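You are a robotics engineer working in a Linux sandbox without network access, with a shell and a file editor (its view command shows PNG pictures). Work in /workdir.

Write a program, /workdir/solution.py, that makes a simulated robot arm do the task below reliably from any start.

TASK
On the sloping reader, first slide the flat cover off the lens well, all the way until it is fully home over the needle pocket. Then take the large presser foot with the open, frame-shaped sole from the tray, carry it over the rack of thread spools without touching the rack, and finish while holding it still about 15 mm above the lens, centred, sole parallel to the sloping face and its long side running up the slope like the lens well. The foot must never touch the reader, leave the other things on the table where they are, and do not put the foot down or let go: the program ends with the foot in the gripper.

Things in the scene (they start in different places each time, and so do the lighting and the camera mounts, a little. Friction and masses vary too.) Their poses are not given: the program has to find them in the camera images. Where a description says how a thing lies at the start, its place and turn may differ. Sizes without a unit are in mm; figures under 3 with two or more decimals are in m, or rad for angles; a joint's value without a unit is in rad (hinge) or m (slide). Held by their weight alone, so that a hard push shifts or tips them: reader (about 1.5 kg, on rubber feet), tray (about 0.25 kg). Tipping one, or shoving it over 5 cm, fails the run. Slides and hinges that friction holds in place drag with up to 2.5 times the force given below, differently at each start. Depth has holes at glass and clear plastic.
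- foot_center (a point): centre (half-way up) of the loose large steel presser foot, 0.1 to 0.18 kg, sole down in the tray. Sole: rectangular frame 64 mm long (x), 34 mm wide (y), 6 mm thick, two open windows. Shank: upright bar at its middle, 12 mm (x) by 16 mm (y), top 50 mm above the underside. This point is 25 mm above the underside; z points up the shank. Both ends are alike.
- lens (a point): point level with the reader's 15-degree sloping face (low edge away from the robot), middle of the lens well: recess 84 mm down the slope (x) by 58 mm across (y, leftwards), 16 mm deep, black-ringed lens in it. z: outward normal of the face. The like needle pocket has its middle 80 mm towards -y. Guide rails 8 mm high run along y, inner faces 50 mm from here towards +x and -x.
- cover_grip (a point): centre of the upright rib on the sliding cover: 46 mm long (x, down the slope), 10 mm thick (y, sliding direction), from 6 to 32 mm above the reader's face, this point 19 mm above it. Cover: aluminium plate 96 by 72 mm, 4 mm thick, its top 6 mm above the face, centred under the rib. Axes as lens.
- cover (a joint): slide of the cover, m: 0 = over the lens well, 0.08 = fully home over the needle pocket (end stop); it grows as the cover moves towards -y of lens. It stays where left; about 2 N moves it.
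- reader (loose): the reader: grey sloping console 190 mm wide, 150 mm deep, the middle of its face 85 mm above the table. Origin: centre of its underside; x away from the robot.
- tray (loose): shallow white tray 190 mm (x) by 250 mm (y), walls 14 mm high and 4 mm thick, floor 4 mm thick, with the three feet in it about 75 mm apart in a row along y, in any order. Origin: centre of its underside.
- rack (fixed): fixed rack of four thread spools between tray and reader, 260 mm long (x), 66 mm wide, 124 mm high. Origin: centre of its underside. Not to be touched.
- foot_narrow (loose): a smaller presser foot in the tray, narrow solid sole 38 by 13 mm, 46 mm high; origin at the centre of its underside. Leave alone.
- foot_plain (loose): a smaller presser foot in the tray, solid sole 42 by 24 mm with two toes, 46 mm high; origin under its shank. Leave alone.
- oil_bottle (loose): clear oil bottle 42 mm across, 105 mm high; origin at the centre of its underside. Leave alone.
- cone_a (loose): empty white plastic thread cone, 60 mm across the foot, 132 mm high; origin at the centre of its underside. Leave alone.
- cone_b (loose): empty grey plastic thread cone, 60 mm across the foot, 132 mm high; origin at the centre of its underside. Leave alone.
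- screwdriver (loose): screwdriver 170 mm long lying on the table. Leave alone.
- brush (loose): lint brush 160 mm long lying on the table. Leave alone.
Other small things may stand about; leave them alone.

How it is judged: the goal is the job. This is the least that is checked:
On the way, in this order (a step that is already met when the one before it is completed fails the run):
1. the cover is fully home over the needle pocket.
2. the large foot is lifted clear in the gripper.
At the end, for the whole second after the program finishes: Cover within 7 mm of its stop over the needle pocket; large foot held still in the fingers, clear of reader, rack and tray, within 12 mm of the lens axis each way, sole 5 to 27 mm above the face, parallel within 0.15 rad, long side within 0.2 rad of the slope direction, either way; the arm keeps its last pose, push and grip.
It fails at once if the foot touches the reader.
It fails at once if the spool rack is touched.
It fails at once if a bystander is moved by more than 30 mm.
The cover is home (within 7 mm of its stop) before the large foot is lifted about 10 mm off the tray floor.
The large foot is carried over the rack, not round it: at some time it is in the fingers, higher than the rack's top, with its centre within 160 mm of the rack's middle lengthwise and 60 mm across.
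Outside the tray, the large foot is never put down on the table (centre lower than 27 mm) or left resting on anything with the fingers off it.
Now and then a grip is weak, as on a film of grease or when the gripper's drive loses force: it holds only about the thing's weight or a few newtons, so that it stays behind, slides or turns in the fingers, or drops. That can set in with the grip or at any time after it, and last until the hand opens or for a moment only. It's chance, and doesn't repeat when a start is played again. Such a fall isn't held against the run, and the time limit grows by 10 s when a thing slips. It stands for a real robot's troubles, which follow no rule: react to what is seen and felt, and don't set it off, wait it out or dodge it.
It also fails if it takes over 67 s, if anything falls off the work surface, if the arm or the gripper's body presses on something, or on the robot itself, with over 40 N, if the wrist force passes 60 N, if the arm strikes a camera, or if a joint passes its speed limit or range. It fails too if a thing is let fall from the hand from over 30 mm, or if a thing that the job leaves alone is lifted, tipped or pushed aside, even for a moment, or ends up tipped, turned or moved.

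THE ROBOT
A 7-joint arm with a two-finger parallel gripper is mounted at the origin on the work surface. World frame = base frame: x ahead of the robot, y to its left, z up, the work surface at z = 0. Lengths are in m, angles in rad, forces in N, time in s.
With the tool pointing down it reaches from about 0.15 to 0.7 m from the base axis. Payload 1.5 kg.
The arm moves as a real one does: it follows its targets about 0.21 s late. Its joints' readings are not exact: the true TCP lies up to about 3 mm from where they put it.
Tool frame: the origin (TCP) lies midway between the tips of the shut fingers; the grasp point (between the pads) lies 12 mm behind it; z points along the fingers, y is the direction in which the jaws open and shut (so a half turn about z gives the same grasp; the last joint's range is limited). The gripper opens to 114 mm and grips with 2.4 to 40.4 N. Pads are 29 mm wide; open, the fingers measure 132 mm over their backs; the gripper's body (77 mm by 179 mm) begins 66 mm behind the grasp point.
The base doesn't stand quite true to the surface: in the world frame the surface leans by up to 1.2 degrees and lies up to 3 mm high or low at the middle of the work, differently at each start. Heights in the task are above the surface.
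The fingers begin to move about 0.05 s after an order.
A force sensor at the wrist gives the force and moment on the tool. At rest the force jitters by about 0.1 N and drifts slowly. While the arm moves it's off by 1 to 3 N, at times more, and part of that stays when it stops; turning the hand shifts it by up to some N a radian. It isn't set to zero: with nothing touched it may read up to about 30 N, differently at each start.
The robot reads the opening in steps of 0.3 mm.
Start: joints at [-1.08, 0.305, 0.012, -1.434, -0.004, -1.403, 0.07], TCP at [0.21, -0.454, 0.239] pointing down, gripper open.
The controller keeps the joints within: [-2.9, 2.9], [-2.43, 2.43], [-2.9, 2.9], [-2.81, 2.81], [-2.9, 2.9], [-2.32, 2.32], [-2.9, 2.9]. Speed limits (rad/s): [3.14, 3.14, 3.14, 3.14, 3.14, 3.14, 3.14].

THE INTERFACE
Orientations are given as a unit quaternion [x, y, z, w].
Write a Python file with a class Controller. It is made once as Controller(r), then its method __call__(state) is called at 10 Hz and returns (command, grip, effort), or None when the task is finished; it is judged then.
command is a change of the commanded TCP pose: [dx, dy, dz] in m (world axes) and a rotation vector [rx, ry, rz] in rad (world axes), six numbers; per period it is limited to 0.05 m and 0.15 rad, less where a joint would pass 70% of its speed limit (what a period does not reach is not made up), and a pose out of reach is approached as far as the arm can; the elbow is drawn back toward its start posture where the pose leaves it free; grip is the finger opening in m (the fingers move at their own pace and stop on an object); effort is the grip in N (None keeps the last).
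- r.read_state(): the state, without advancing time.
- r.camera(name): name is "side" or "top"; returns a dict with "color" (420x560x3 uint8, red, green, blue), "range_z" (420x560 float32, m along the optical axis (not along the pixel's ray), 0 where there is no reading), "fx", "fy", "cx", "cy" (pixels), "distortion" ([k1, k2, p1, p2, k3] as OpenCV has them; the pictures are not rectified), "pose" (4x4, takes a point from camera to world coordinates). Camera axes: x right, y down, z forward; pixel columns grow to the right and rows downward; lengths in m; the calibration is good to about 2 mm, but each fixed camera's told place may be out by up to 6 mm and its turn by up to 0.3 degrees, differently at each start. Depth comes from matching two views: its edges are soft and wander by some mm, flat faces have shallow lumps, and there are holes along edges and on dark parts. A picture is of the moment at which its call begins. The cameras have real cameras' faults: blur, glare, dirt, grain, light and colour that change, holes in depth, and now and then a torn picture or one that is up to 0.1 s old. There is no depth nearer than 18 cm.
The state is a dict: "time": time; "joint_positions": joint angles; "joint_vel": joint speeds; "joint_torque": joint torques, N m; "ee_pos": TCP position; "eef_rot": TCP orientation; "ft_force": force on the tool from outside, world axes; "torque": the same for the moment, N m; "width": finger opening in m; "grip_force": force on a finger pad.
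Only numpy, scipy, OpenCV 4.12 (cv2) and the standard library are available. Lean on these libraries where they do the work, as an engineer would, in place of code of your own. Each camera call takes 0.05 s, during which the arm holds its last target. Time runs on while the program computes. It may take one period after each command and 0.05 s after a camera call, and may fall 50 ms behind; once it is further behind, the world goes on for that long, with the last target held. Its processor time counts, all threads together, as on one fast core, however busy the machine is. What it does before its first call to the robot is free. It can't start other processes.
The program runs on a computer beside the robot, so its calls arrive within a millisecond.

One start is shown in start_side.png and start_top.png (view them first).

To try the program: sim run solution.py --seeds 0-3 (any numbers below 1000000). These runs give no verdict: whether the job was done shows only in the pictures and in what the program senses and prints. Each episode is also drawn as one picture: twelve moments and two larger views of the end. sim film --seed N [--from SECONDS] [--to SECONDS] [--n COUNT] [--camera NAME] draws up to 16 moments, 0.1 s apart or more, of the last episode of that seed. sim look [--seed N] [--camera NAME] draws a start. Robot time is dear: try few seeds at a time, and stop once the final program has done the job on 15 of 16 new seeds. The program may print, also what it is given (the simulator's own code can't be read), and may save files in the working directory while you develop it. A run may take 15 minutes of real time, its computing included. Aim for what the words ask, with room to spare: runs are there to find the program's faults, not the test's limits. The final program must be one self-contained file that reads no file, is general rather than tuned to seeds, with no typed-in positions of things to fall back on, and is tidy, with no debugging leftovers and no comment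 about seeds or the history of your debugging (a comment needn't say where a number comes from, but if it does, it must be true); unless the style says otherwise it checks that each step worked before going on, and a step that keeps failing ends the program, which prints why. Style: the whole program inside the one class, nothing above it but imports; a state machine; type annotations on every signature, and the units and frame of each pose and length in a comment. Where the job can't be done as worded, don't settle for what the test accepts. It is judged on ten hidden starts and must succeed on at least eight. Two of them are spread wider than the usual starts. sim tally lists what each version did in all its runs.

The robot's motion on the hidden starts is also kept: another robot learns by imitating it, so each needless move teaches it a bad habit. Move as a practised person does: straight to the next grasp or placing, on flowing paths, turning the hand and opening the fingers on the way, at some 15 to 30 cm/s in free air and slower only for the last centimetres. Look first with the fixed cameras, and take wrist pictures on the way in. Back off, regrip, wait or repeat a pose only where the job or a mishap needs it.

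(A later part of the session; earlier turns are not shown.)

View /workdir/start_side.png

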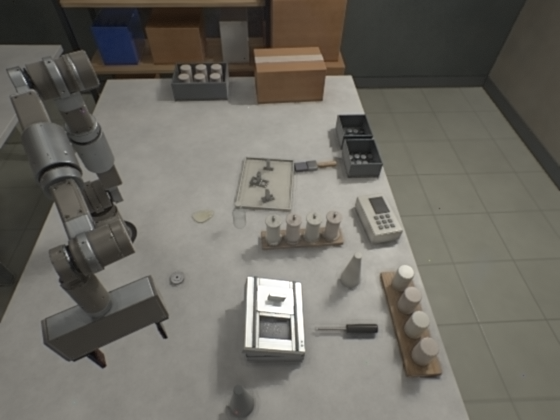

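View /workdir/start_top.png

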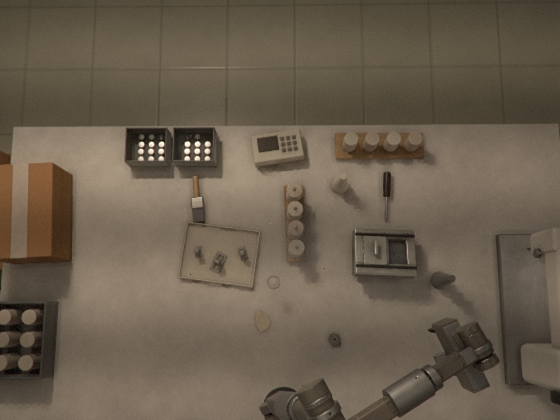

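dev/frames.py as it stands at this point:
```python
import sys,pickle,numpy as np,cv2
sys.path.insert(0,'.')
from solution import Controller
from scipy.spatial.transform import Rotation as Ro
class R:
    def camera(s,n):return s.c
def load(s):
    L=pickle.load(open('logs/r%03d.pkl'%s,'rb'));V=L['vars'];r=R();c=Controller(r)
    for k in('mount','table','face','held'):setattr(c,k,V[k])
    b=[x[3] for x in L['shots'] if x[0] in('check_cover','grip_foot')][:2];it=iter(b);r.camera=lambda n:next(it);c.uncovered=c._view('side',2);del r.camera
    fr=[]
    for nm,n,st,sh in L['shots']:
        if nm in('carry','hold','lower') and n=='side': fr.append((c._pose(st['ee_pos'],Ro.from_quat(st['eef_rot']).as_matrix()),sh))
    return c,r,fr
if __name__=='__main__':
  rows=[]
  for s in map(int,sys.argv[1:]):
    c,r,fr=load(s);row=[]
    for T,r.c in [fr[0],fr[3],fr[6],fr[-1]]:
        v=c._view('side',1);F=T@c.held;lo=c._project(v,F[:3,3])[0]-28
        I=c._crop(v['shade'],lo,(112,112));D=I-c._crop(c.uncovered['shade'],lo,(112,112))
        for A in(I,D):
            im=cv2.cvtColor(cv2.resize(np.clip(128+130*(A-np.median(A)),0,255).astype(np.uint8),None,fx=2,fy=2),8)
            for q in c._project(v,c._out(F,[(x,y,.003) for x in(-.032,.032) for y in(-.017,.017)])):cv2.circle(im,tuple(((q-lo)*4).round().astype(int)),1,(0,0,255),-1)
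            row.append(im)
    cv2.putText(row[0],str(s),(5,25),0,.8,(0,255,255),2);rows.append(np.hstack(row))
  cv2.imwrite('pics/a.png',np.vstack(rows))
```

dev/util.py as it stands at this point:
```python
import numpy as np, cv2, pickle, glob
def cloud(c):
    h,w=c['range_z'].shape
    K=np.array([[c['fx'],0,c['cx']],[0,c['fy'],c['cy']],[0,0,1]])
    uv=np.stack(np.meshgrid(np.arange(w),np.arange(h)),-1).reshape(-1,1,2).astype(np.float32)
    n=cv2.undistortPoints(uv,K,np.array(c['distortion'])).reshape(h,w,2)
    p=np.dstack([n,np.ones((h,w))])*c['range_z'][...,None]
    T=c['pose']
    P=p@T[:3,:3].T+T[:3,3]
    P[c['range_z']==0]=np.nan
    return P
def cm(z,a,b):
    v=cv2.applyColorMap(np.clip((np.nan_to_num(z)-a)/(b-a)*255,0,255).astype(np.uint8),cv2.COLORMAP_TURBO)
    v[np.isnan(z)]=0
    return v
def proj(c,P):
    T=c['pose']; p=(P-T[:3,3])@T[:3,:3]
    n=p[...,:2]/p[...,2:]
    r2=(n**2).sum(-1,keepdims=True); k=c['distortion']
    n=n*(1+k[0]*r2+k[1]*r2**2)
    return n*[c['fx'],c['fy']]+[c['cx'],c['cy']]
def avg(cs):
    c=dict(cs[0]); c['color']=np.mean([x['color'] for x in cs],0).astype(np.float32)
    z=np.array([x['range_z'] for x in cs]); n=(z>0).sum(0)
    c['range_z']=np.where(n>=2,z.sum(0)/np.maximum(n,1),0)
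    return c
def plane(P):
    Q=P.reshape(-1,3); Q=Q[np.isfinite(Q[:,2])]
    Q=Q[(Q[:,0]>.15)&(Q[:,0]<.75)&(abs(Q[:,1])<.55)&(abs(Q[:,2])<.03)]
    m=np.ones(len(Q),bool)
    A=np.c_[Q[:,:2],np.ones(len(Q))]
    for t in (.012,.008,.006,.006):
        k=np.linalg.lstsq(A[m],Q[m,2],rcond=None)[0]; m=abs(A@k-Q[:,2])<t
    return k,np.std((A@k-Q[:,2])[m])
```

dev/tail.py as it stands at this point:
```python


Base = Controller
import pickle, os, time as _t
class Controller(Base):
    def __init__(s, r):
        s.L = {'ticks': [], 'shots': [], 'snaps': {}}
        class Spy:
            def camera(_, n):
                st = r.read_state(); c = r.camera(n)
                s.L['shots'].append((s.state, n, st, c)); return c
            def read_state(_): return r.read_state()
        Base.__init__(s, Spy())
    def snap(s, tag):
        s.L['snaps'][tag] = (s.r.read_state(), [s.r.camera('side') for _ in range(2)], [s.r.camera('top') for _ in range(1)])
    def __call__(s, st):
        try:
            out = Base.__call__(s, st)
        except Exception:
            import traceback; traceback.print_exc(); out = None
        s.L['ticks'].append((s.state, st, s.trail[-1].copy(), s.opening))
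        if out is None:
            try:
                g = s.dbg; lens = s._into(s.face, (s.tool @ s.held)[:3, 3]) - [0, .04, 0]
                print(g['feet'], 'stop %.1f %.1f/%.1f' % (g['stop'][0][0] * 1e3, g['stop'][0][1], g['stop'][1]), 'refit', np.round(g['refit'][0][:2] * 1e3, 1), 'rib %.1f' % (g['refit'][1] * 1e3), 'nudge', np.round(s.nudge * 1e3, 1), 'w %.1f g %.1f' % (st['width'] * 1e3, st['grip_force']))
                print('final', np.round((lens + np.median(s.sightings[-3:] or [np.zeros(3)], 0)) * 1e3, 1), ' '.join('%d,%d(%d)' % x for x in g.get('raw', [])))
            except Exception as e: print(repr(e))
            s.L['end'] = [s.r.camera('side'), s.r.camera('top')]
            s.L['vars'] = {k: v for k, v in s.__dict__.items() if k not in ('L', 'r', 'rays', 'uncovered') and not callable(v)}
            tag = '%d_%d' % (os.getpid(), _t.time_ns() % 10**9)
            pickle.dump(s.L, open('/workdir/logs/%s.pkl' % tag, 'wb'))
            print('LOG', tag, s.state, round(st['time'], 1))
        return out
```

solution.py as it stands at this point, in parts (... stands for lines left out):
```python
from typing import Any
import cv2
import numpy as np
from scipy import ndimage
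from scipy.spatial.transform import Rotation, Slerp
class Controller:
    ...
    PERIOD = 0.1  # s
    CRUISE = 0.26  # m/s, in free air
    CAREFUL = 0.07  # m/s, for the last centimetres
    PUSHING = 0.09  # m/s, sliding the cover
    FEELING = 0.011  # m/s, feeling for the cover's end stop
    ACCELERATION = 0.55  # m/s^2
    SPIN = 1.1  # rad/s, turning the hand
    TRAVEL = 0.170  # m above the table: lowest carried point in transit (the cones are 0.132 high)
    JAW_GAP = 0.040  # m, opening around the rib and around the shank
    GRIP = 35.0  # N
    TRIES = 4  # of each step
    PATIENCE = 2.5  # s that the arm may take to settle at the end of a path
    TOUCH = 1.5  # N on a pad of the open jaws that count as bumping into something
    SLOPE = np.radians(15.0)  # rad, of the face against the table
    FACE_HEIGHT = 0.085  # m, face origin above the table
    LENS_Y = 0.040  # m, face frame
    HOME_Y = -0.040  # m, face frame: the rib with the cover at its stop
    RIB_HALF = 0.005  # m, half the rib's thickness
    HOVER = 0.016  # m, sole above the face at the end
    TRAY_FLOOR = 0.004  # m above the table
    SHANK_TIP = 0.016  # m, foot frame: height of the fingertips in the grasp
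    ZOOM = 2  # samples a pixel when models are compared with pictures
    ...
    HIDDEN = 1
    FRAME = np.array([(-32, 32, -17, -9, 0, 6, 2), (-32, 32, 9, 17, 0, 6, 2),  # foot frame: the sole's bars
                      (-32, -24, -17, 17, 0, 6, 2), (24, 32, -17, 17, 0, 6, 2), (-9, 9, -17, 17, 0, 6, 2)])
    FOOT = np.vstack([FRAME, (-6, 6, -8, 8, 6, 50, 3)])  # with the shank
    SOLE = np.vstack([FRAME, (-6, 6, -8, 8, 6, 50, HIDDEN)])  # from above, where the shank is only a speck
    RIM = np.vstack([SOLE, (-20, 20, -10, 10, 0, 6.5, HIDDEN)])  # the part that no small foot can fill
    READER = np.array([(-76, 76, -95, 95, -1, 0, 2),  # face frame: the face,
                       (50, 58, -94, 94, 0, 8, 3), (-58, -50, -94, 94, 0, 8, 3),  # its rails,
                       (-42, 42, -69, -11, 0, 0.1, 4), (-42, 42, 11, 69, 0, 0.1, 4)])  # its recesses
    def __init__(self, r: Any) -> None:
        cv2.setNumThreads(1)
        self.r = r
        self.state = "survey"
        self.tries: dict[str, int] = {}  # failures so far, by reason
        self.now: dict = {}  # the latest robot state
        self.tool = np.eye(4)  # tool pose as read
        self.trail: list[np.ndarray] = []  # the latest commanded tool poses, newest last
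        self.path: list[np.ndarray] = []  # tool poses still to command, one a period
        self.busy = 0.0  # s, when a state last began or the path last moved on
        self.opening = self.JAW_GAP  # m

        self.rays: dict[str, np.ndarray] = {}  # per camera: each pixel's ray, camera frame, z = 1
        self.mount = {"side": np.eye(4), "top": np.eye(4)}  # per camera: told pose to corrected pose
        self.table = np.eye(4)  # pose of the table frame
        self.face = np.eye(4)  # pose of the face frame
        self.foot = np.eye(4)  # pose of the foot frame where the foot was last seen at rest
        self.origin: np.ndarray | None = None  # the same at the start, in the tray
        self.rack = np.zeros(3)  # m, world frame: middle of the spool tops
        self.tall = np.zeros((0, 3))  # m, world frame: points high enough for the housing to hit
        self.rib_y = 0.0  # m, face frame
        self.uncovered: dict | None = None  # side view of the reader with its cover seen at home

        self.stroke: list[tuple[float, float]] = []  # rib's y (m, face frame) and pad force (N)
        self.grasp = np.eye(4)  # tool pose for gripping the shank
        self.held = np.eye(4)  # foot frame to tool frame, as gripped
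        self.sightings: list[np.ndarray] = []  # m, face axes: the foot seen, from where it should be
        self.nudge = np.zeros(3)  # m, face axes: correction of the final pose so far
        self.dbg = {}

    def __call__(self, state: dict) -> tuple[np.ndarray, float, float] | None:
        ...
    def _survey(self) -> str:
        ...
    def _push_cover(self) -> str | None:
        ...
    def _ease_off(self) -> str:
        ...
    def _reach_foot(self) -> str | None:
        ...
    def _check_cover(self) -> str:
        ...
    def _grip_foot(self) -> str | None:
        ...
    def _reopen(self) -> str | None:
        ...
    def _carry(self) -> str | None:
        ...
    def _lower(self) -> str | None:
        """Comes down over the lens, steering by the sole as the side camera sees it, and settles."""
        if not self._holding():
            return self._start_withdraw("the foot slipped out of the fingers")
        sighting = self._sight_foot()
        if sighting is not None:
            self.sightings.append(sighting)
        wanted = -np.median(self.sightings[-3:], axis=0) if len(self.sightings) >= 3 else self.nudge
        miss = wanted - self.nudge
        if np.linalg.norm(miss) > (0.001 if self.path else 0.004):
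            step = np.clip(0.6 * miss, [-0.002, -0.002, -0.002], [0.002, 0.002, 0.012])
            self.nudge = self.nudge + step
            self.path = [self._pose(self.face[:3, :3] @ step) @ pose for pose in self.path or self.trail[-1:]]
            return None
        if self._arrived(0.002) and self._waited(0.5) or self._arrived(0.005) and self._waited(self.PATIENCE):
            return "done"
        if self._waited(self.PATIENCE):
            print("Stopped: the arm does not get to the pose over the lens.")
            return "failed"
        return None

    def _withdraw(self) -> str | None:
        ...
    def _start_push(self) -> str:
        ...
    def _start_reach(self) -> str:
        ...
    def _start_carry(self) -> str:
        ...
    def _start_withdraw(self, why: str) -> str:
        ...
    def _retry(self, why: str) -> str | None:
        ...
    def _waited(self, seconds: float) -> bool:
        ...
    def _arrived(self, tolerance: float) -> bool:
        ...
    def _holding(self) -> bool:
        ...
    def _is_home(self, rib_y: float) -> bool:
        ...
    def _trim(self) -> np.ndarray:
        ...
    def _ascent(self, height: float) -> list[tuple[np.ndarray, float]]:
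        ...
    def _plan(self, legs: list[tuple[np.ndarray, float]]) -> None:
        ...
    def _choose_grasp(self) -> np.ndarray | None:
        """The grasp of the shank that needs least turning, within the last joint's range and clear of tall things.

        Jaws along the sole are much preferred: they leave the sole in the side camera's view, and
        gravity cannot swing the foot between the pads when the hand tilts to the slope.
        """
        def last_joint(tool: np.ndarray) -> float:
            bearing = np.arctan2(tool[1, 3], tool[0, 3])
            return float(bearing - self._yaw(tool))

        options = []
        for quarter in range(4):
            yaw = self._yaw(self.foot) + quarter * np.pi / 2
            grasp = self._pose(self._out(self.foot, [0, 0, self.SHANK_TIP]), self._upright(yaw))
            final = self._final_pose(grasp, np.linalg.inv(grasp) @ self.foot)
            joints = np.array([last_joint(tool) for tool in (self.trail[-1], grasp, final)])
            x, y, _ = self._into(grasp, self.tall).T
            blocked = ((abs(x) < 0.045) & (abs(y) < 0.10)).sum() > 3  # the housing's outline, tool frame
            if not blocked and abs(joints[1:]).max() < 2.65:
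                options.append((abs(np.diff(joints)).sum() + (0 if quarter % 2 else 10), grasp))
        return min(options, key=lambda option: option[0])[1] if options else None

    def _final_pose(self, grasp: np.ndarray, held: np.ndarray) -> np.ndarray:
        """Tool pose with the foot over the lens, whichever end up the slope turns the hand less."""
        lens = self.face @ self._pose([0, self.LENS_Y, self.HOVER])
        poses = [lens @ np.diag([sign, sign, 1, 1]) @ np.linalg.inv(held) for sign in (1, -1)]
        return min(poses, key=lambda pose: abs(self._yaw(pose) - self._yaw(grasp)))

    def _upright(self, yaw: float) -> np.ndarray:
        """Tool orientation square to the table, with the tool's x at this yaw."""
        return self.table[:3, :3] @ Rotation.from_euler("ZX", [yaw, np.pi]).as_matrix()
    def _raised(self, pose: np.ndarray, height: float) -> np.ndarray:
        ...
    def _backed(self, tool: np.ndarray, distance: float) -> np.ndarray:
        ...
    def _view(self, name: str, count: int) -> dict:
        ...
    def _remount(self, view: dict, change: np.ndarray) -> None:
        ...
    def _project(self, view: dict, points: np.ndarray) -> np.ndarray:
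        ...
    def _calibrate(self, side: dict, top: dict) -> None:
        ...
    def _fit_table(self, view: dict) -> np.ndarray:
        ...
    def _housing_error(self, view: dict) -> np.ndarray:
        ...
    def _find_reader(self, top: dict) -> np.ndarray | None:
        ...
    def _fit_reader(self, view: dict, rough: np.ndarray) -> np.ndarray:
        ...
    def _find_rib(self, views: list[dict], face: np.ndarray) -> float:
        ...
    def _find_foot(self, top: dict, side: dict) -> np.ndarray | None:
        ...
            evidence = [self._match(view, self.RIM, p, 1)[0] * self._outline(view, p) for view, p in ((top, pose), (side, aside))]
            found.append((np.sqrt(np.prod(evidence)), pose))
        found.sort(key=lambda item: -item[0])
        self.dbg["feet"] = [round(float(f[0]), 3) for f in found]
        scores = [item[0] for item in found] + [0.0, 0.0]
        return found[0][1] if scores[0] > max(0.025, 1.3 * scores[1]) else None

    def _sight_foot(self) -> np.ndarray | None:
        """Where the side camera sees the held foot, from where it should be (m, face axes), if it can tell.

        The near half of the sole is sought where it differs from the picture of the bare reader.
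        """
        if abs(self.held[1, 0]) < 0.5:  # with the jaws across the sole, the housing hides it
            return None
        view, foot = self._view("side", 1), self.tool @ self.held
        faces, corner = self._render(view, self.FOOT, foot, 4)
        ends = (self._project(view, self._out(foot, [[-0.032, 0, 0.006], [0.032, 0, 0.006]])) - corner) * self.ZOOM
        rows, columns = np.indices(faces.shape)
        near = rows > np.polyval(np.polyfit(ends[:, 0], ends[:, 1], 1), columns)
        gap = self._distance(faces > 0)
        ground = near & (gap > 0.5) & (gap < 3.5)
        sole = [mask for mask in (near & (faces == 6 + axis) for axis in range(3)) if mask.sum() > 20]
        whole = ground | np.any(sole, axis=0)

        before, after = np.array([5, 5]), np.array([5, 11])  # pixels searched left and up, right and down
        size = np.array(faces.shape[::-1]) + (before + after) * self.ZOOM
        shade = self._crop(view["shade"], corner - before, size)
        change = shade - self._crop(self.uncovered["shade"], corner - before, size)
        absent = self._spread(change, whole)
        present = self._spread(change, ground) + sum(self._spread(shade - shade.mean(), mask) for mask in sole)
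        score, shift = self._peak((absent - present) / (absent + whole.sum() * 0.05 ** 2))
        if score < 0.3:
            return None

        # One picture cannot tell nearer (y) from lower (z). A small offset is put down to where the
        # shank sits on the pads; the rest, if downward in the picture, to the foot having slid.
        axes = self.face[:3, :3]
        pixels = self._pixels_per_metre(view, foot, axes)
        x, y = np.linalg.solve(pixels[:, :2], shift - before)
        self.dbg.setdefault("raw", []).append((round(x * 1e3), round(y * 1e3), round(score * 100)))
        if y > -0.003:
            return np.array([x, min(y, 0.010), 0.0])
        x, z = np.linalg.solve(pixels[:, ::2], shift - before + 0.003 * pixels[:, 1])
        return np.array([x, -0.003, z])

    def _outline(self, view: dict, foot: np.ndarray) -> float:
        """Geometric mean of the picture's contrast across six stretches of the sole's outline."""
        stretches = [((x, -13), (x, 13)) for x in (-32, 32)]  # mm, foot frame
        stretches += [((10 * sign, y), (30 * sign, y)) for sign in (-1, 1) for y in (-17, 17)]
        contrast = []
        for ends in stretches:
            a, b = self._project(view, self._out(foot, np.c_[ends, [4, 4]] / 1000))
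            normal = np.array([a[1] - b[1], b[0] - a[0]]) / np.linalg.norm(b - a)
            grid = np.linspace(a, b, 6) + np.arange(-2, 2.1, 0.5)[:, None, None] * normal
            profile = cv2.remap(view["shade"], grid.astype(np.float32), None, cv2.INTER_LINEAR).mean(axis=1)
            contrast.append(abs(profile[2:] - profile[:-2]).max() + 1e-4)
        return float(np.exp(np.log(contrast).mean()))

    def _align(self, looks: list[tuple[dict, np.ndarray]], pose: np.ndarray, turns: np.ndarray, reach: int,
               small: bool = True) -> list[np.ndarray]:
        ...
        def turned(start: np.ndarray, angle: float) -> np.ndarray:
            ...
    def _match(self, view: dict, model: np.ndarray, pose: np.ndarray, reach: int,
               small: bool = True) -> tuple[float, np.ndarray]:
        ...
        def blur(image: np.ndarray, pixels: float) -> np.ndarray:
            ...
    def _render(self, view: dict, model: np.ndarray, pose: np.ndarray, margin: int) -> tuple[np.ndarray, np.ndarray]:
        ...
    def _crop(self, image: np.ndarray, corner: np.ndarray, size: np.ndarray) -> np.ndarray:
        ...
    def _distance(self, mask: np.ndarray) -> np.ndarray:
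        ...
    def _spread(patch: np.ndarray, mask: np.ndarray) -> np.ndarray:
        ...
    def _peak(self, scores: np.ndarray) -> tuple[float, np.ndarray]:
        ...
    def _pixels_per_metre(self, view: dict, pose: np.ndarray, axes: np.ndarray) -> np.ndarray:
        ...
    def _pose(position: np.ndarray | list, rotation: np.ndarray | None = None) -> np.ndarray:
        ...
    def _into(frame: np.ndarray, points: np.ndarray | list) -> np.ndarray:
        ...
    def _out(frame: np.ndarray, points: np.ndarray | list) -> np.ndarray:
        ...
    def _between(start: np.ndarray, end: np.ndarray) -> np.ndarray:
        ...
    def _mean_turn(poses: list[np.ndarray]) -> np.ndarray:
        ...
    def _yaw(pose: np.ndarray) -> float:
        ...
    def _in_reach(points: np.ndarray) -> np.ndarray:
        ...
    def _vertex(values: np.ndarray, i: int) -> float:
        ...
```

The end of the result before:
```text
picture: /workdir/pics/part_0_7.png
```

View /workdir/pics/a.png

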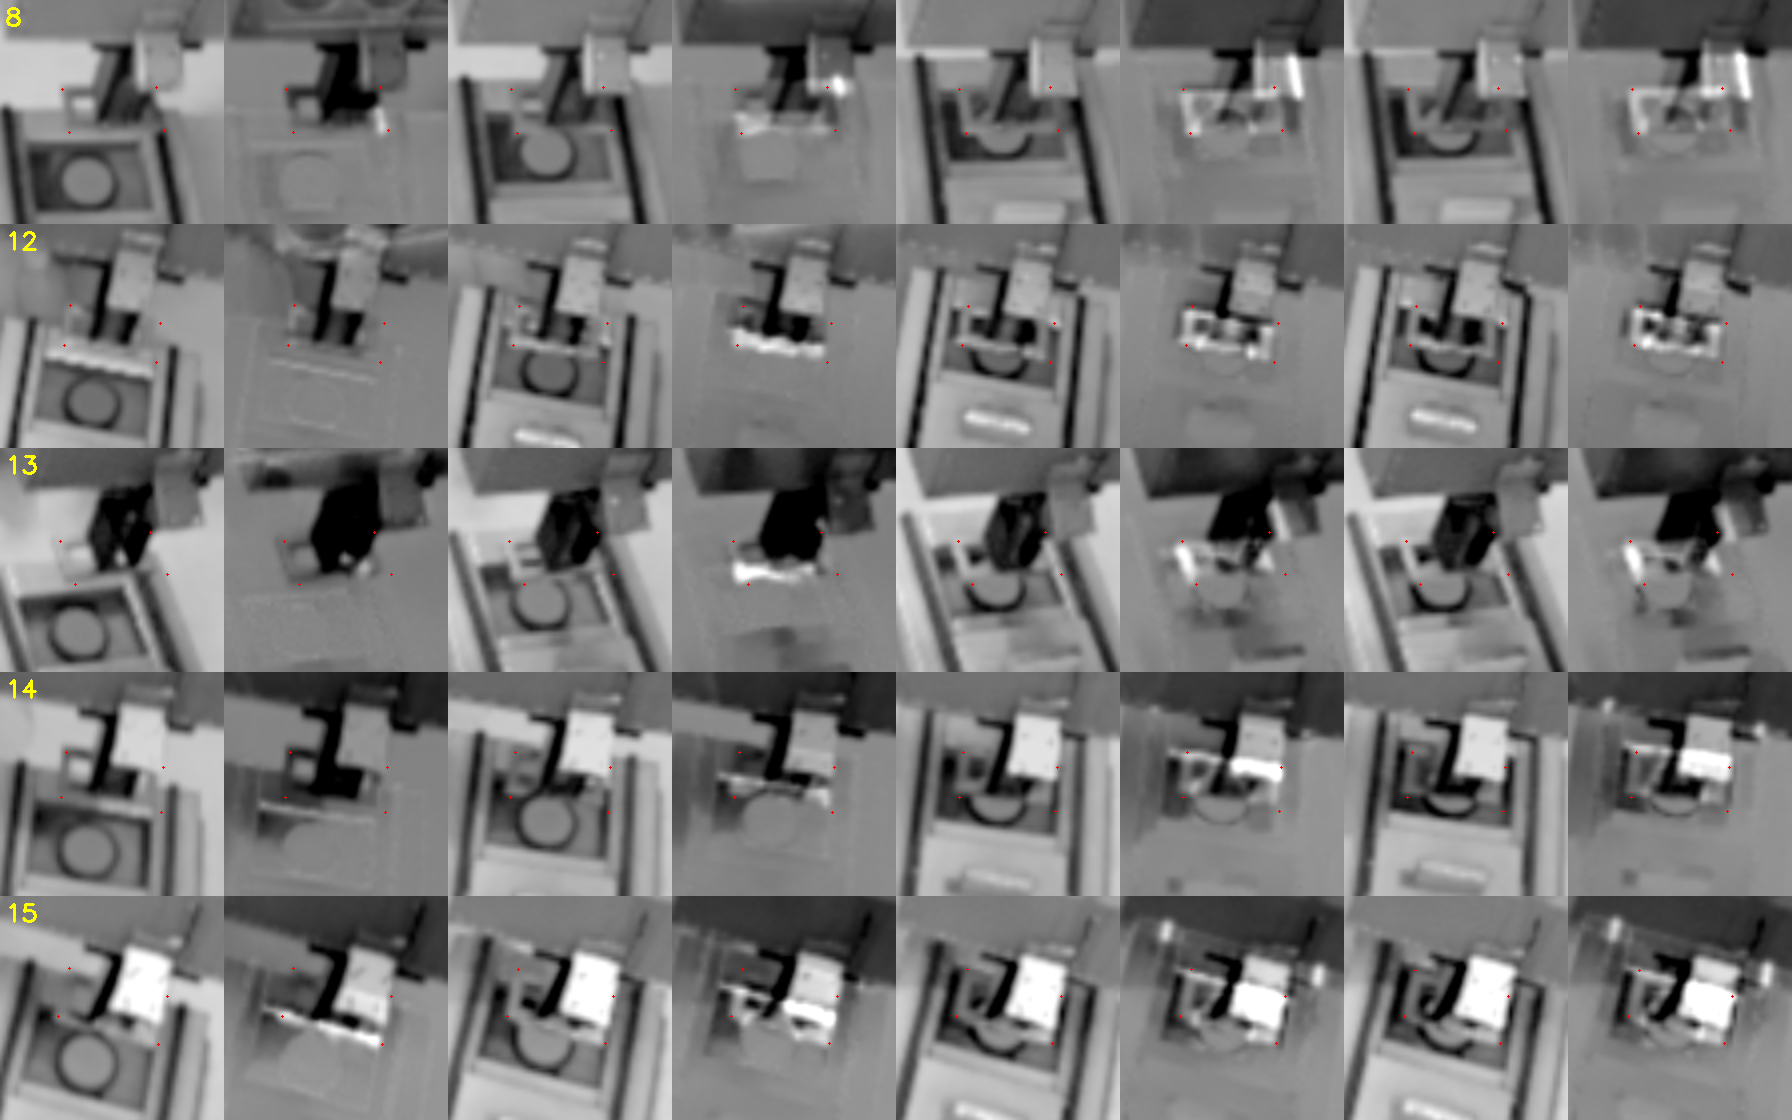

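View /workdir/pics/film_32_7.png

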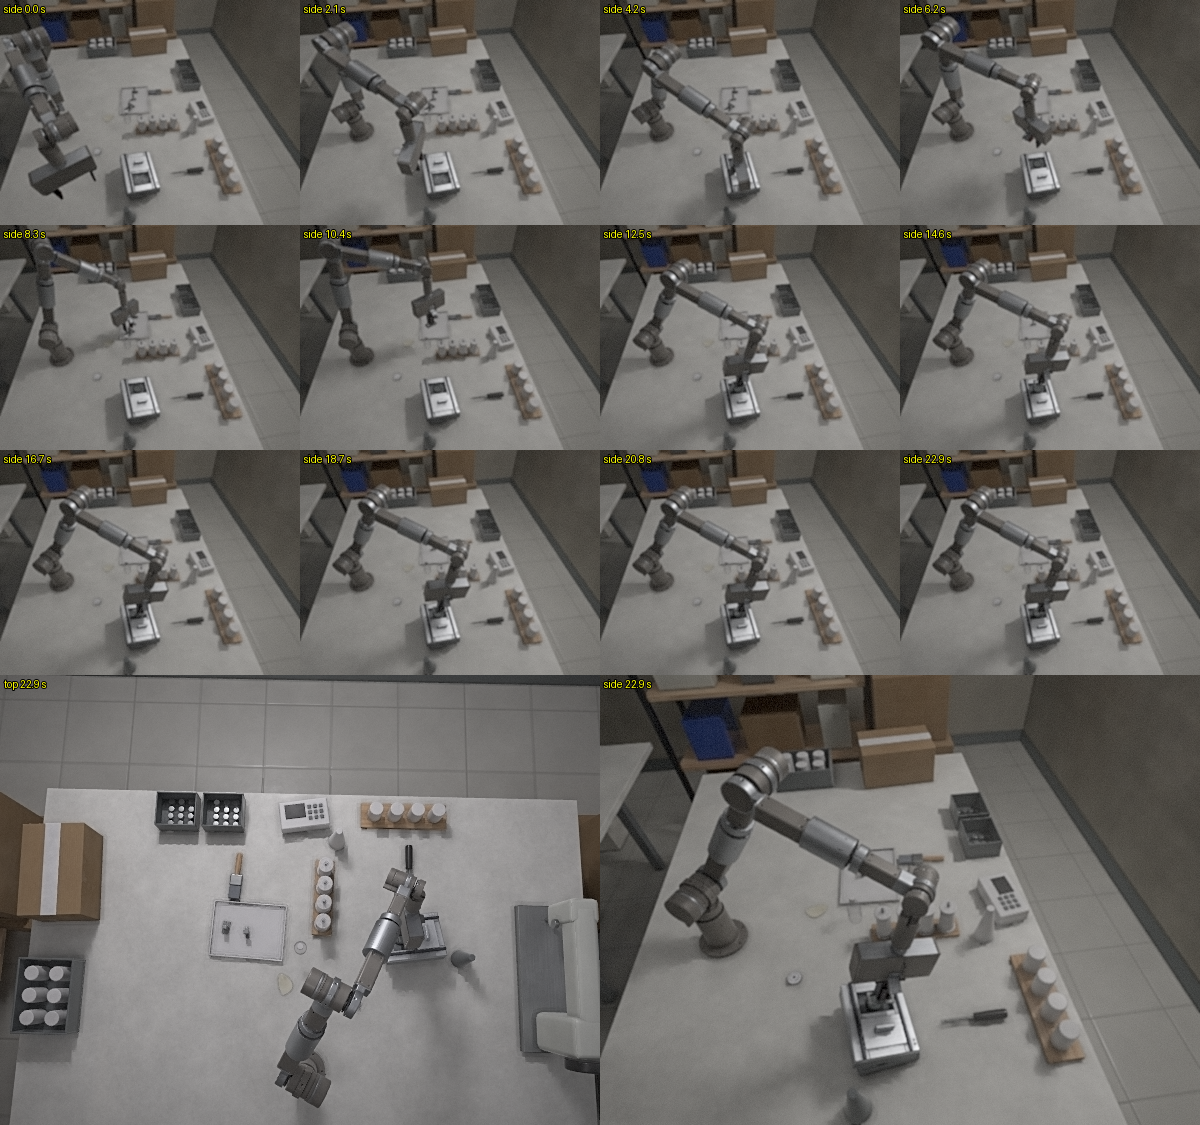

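```bash
cd /workdir; cat > dev/t14.py <<'E'
import sys; sys.path.insert(0,'dev')
from frames import *
from util import cm
def smap(c,view,foot,tip,mode):
    M=c.FOOT
    faces, corner = c._render(view, M, foot, 4)
    ends = (c._project(view, c._out(foot, [[-0.032, 0, 0.006], [0.032, 0, 0.006]])) - corner) * 2
    rows, columns = np.indices(faces.shape)
    near = rows > np.polyval(np.polyfit(ends[:, 0], ends[:, 1], 1), columns)
    gap = c._distance(faces > 0)
    ground = near & (gap > 0.5) & (gap < 3.5)
    if mode==1:
        inner=cv2.morphologyEx((faces>0).astype(np.uint8),cv2.MORPH_CLOSE,np.ones((15,15),np.uint8))>0
        ground&=~inner
    sole = [mask for mask in (near & (faces == 6 + axis) for axis in range(3)) if mask.sum() > 20]
    whole = ground | np.any(sole, axis=0)
    before, after = np.array([5, 5]), np.array([5, 11])
    size = np.array(faces.shape[::-1]) + (before + after) * 2
    shade = c._crop(view["shade"], corner - before, size);B=c._crop(c.uncovered["shade"], corner - before, size)
    change = shade - B
    absent = c._spread(change, whole)
    present = c._spread(change, ground) + sum(c._spread(shade - shade.mean(), mask) for mask in sole)
    return (absent - present) / (absent + whole.sum() * 0.05 ** 2)
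rows=[]
for s in map(int,sys.argv[1:]):
    c,r,fr=load(s);ms={0:[],1:[]}
    for T,r.c in fr[:12]:
        v=c._view('side',1)
        for m in ms: ms[m].append(smap(c,v,T@c.held,c.held[2,3],m))
    o=[];row=[]
    for m in ms:
        A=np.maximum(np.array(ms[m]),0)
        for n in(3,6,9,12):
            sc,p=c._peak(A[:n].mean(0));o.append('%4.1f,%4.1f(%2.0f)'%(*(p-5),sc*100));row.append(cv2.resize(cm(A[:n].mean(0),0,.6),None,fx=4,fy=4,interpolation=0))
        o.append('|')
    print('%2d'%s,*o);rows.append(np.hstack(row))
if len(rows)%2: rows.append(rows[0]*0)
h=len(rows)//2;cv2.imwrite('pics/a.png',np.hstack([np.vstack(rows[:h]),np.vstack(rows[h:])]))
E
python3 dev/t14.py 1 2 3 4 5 6 8 9 11 12 13 14 15
```

View /workdir/pics/a.png

```text
 1 -1.4,-0.3(35) -1.8,-1.1(32) -1.8,-1.5(36) -1.7,-1.7(37) | -1.9, 0.2(56) -1.9,-1.0(44) -1.9,-1.4(46) -1.8,-1.6(46) |
 2 -0.9, 1.3(54) -1.0, 0.9(56) -1.0, 0.8(53) -0.9, 0.6(50) | -0.9, 1.3(58) -1.0, 1.2(62) -1.0, 1.0(59) -0.9, 0.7(55) |
 3 -2.9,-2.0(27) -2.5,-2.4(39) -1.1,-2.3(42) -0.6,-2.2(46) | -0.5,-2.3(35) -0.6,-2.5(48) -0.6,-2.3(52) -0.6,-2.2(54) |
 4 -1.2,-0.1(63) -1.1,-0.2(65) -1.3,-0.4(63) -1.3,-0.4(63) | -1.2,-0.2(64) -1.2,-0.2(66) -1.3,-0.3(65) -1.4,-0.3(65) |
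 5 -1.2, 0.1(40) -1.3, 0.1(49) -1.3,-0.0(56) -1.4,-0.2(57) | -1.3, 0.4(40) -1.4, 0.3(50) -1.4, 0.3(58) -1.4, 0.1(58) |
 6 -0.8,-1.8(45) -0.9,-1.7(53) -1.2,-1.8(53) -1.2,-1.9(55) | -0.7,-2.2(52) -0.9,-2.0(61) -1.1,-2.1(60) -1.1,-2.1(61) |
 8 -0.7,-0.5(48) -0.7,-0.4(39) -0.8,-0.4(42) -0.9,-0.4(46) | -0.9,-0.5(65) -0.8,-0.4(48) -0.9,-0.4(49) -0.9,-0.4(52) |
 9 -0.9,-1.1(40) -1.7,-0.9(37) -1.7,-1.0(40) -1.7,-1.2(42) | -1.4,-1.0(59) -1.9,-0.8(50) -1.8,-1.0(50) -1.8,-1.2(50) |
11 -1.2, 1.4(54) -1.3, 1.0(54) -1.3, 0.6(55) -1.3, 0.5(58) | -1.4, 0.9(70) -1.4, 0.9(65) -1.4, 0.6(64) -1.4, 0.6(65) |
12 -5.0,-2.6(40) -1.5, 0.4(39) -1.5, 0.3(40) -1.6, 0.1(39) | -3.1,-1.7(57) -1.6, 0.4(52) -1.6, 0.3(49) -1.5, 0.3(47) |
13 -1.7, 0.1(36) -2.0, 0.7(37) -2.0, 0.7(34) -2.0, 0.7(33) | -1.7, 0.0(53) -1.9, 0.8(49) -1.9, 0.8(44) -1.9, 0.8(41) |
14 -1.0,-1.5(40) -0.4,-2.6(28)  0.4,-2.5(27)  0.8,-2.8(25) | -1.3,-1.5(51)  5.0,-1.7(35)  1.2,-2.6(32)  1.7,-2.7(31) |
15 -1.0, 1.6(35) -0.9, 1.4(27) -0.9, 1.3(21) -0.9, 1.2(18) | -0.6, 1.9(39) -0.7, 1.3(29) -0.7, 1.0(25) -0.6, 0.8(22) |
```

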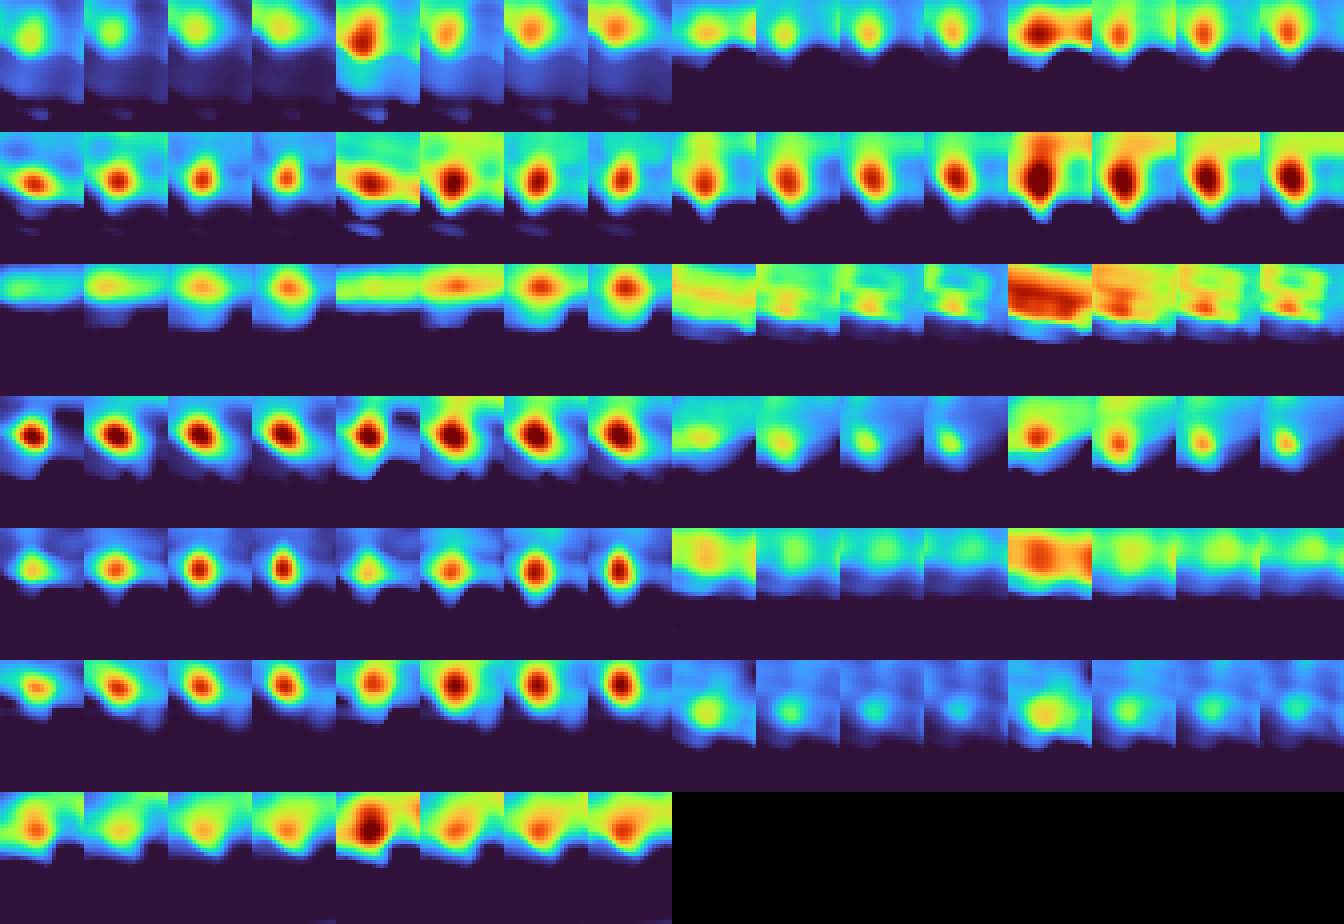

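```bash
cd /workdir; python3 - <<'E'
s=open('solution.py').read()
def cut(a,b,new):
    global s
    i=s.index(a);j=s.index(b,i);s=s[:i]+new+s[j:]
s=s.replace('''        self.sightings: list[np.ndarray] = []  # m, face axes: the foot seen, from where it should be
''','''        self.sightings: list[np.ndarray] = []  # per picture: the held sole's score at each shift
''')
cut("        sighting = self._sight_foot()","        if self._arrived(0.002)",'''        offset = self._sight_foot()
        miss = np.zeros(3) if offset is None else -offset - self.nudge
        if self.path or miss[2] > 0.005:
            step = np.clip(0.7 * miss, [-0.0015, -0.0015, -0.003], [0.0015, 0.0015, 0.015])
            self.nudge = self.nudge + step
            self.path = [self._pose(self.face[:3, :3] @ step) @ pose for pose in self.path or self.trail[-1:]]
            return None
''')
cut("    def _sight_foot","    def _outline",'''    def _sight_foot(self) -> np.ndarray | None:
        """Where the side camera sees the held foot, from where it should be (m, face axes), if it can tell.

        The near half of the sole is sought where it differs from the picture of the bare reader.
        One picture can mislead, so the scores of the latest ones are pooled.
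        """
        if abs(self.held[1, 0]) < 0.5:  # with the jaws across the sole, the housing hides it
            return None
        view, foot = self._view("side", 1), self.tool @ self.held
        faces, corner = self._render(view, self.FOOT, foot, 4)
        ends = (self._project(view, self._out(foot, [[-0.032, 0, 0.006], [0.032, 0, 0.006]])) - corner) * self.ZOOM
        rows, columns = np.indices(faces.shape)
        near = rows > np.polyval(np.polyfit(ends[:, 0], ends[:, 1], 1), columns)
        gap = self._distance(faces > 0)
        ground = near & (gap > 0.5) & (gap < 3.5)
        sole = [mask for mask in (near & (faces == 6 + axis) for axis in range(3)) if mask.sum() > 20]
        whole = ground | np.any(sole, axis=0)

        before, after = np.array([6, 4]), np.array([4, 11])  # pixels searched left and up, right and down
        size = np.array(faces.shape[::-1]) + (before + after) * self.ZOOM
        shade = self._crop(view["shade"], corner - before, size)
        change = shade - self._crop(self.uncovered["shade"], corner - before, size)
        absent = self._spread(change, whole)
        present = self._spread(change, ground) + sum(self._spread(shade - shade.mean(), mask) for mask in sole)
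        self.sightings.append(np.maximum(absent - present, 0) / (absent + whole.sum() * 0.05 ** 2))
        pooled = np.average(self.sightings, axis=0, weights=0.82 ** np.arange(len(self.sightings))[::-1])

        # The fingers above the sole score a little too, so lower peaks count for more; and the foot
        # can only be off sideways by as much as the arm's own error.
        axes = self.face[:3, :3]
        pixels = self._pixels_per_metre(view, foot, axes)
        down, right = np.indices(pooled.shape) / self.ZOOM - before[::-1, None, None]
        sideways = right - np.maximum(down, 0) * pixels[0, 2] / pixels[1, 2]
        score, shift = self._peak(pooled * (1 + 0.06 * down) * np.exp(-(sideways / 6) ** 2))
        self.dbg.setdefault("raw", []).append((*np.round(np.linalg.solve(pixels[:, :2], shift - before) * 1e3), round(score * 100)))
        if len(self.sightings) < 2 or score < 0.2:
            return None

        # The camera cannot tell nearer (y) from lower (z). A small offset is put down to where the
        # shank sits on the pads; the rest, if downward in the picture, to the foot having slid.
        x, y = np.linalg.solve(pixels[:, :2], shift - before)
        z = 0.0
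        if y < -0.004:
            x, z = np.linalg.solve(pixels[:, ::2], shift - before + 0.004 * pixels[:, 1])
        return np.array([np.clip(x, -0.005, 0.005), np.clip(y, -0.003, 0.006), z])

''')
cut("        def last_joint","    def _final_pose",'''        options = []
        for quarter in range(4):
            yaw = self._yaw(self.foot) + quarter * np.pi / 2
            grasp = self._pose(self._out(self.foot, [0, 0, self.SHANK_TIP]), self._upright(yaw))
            tools = (self.trail[-1], grasp, self._final_pose(grasp, np.linalg.inv(grasp) @ self.foot))
            yaws = np.array([self._yaw(tool) for tool in tools])
            last_joint = np.array([np.arctan2(tool[1, 3], tool[0, 3]) for tool in tools]) - yaws
            x, y, _ = self._into(grasp, self.tall).T
            blocked = ((abs(x) < 0.045) & (abs(y) < 0.10)).sum() > 3  # the housing's outline, tool frame
            if not blocked and abs(last_joint[1:]).max() < 2.6 and abs(np.diff(yaws)).max() < 3.0:
                # The bracket on the tool's -x side is better turned away from the side camera.
                cost = abs(np.diff(yaws)).sum() + (0.0 if quarter % 2 else 10.0) + (0.9 if yaws[2] > 0 else 0.0)
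                options.append((cost, grasp))
        return min(options, key=lambda option: option[0])[1] if options else None

''')
open('solution.py','w').write(s)
t=open('dev/tail.py').read()
t=t.replace("np.round((lens + np.median(s.sightings[-3:] or [np.zeros(3)], 0)) * 1e3, 1)","np.round((lens - s.nudge) * 1e3, 1), 'yaw %.0f' % np.degrees(s._yaw(s.tool))")
t=t.replace("s.L['shots'].append((s.state, n, st, c))","s.L['shots'].append((s.state, n, st, dict(c, range_z=c['range_z'].astype(np.float16)))) if len(s.L['shots']) < 45 else 0")
open('dev/tail.py','w').write(t)
E
cat > dev/t15.py <<'E'
import sys; sys.path.insert(0,'dev')
from frames import *
np.set_printoptions(linewidth=220,formatter={'float':lambda x:'%3.0f'%x})
for s in map(int,sys.argv[1:]):
  for sag in (0,.012,.024):
    c,r,fr=load(s);o=[]
    if c.held[2,3]-sag<.010: continue
    c.held=c.held.copy();c.held[2,3]-=sag
    for c.tool,r.c in fr[:10]:
        e=c._sight_foot();o.append(str(e*1e3) if e is not None else '      -      ')
    print('%2d %2d'%(s,sag*1e3),*o[1:])
E
python3 dev/t15.py 1 2 3 4 5 6 8 9 11 12 13 14 15
```

```text
 1  0 [ -2  -1   0] [ -3  -1   0] [ -3   0   0] [ -4   1   0] [ -4   2   0] [ -4   2   0] [ -4   2   0] [ -4   3   0] [ -4   3   0]
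 2  0 [ -1  -3  -2] [ -1  -3  -1] [ -2  -3  -1] [ -2  -3   0] [ -2  -3   0] [ -2  -3   0] [ -2  -3   0] [ -2  -3   0] [ -2  -3   0]
 3  0       -       [ -3   5   0] [ -4   6   0] [ -4   6   0] [ -3   6   0] [ -2   6   0] [ -1   6   0] [ -1   5   0] [ -1   5   0]
 3 12 [ -5  -3   0] [ -3  -3   0] [ -3  -0   0] [ -2  -1   0] [ -5  -1   0] [ -4  -1   0] [ -4  -2   0] [ -4  -2   0] [ -4  -1   0]
 4  0 [ -3  -1   0] [ -3  -1   0] [ -2  -1   0] [ -2  -0   0] [ -2  -0   0] [ -3  -0   0] [ -3  -0   0] [ -3  -0   0] [ -3  -0   0]
 4 12 [ -4  -3  -8] [ -4  -3  -7] [ -3  -3  -7] [ -3  -3  -7] [ -3  -3  -7] [ -4  -3  -7] [ -4  -3  -7] [ -4  -3  -7] [ -4  -3  -7]
 5  0 [ -1  -1   0] [ -3  -2   0] [ -3  -1   0] [ -3  -2   0] [ -3  -2   0] [ -3  -2   0] [ -3  -2   0] [ -3  -2   0] [ -3  -1   0]
 5 12 [ -1  -3  -8] [ -3  -3  -9] [ -4  -3  -8] [ -4  -3  -9] [ -4  -3  -9] [ -3  -3  -9] [ -4  -3  -9] [ -4  -3  -8] [ -4  -3  -8]
 5 24 [ -2  -3 -20] [ -4  -3 -20] [ -4  -3 -20] [ -4  -3 -21] [ -4  -3 -21] [ -4  -3 -21] [ -4  -3 -21] [ -4  -3 -20] [ -4  -3 -20]
 6  0 [ -2   4   0] [ -2   4   0] [ -2   4   0] [ -2   4   0] [ -2   4   0] [ -3   4   0] [ -3   4   0] [ -3   4   0] [ -3   4   0]
 6 12 [ -4  -2   0] [ -4  -2   0] [ -4  -3   0] [ -4  -3   0] [ -4  -3   0] [ -5  -3   0] [ -5  -3   0] [ -5  -2   0] [ -5  -2   0]
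 6 24 [ -4  -3  -9] [ -4  -3  -9] [ -4  -3 -10] [ -4  -3 -10] [ -4  -3 -10] [ -5  -3 -10] [ -5  -3  -9] [ -5  -3  -9] [ -5  -3  -9]
 8  0 [ -2   1   0] [ -1   1   0] [ -1   1   0] [ -1   0   0] [ -1   1   0] [ -2   1   0] [ -2   0   0] [ -2   0   0] [ -2   0   0]
 9  0 [ -2   3   0] [ -1   3   0] [ -3   2   0] [ -4   1   0] [ -4   1   0] [ -4   1   0] [ -4   2   0] [ -4   2   0] [ -4   2   0]
11  0 [ -2  -3  -1] [ -3  -3  -1] [ -3  -3  -1] [ -3  -3  -0] [ -3  -3   0] [ -3  -3   0] [ -3  -3   0] [ -3  -3   0] [ -3  -3   0]
12  0 [  0   5   0] [ -1   4   0] [ -3  -3   0] [ -4  -3   0] [ -4  -3   0] [ -4  -3   0] [ -4  -2   0] [ -3  -2   0] [ -3  -2   0]
13  0 [ -2   0   0] [ -4  -1   0] [ -5  -2   0] [ -5  -3   0] [ -5  -3   0] [ -5  -3   0] [ -5  -3   0] [ -5  -2   0] [ -5  -2   0]
14  0 [ -2   2   0] [ -2   3   0] [ -2   4   0] [ -2   4   0] [ -0   6   0] [  1   6   0] [  1   6   0] [  2   6   0] [  2   6   0]
15  0 [ -1  -3  -4] [ -1  -3  -3] [ -1  -3  -2] [ -1  -3  -2] [ -1  -3  -2] [ -1  -3  -1] [ -1  -3  -1]       -             -
```

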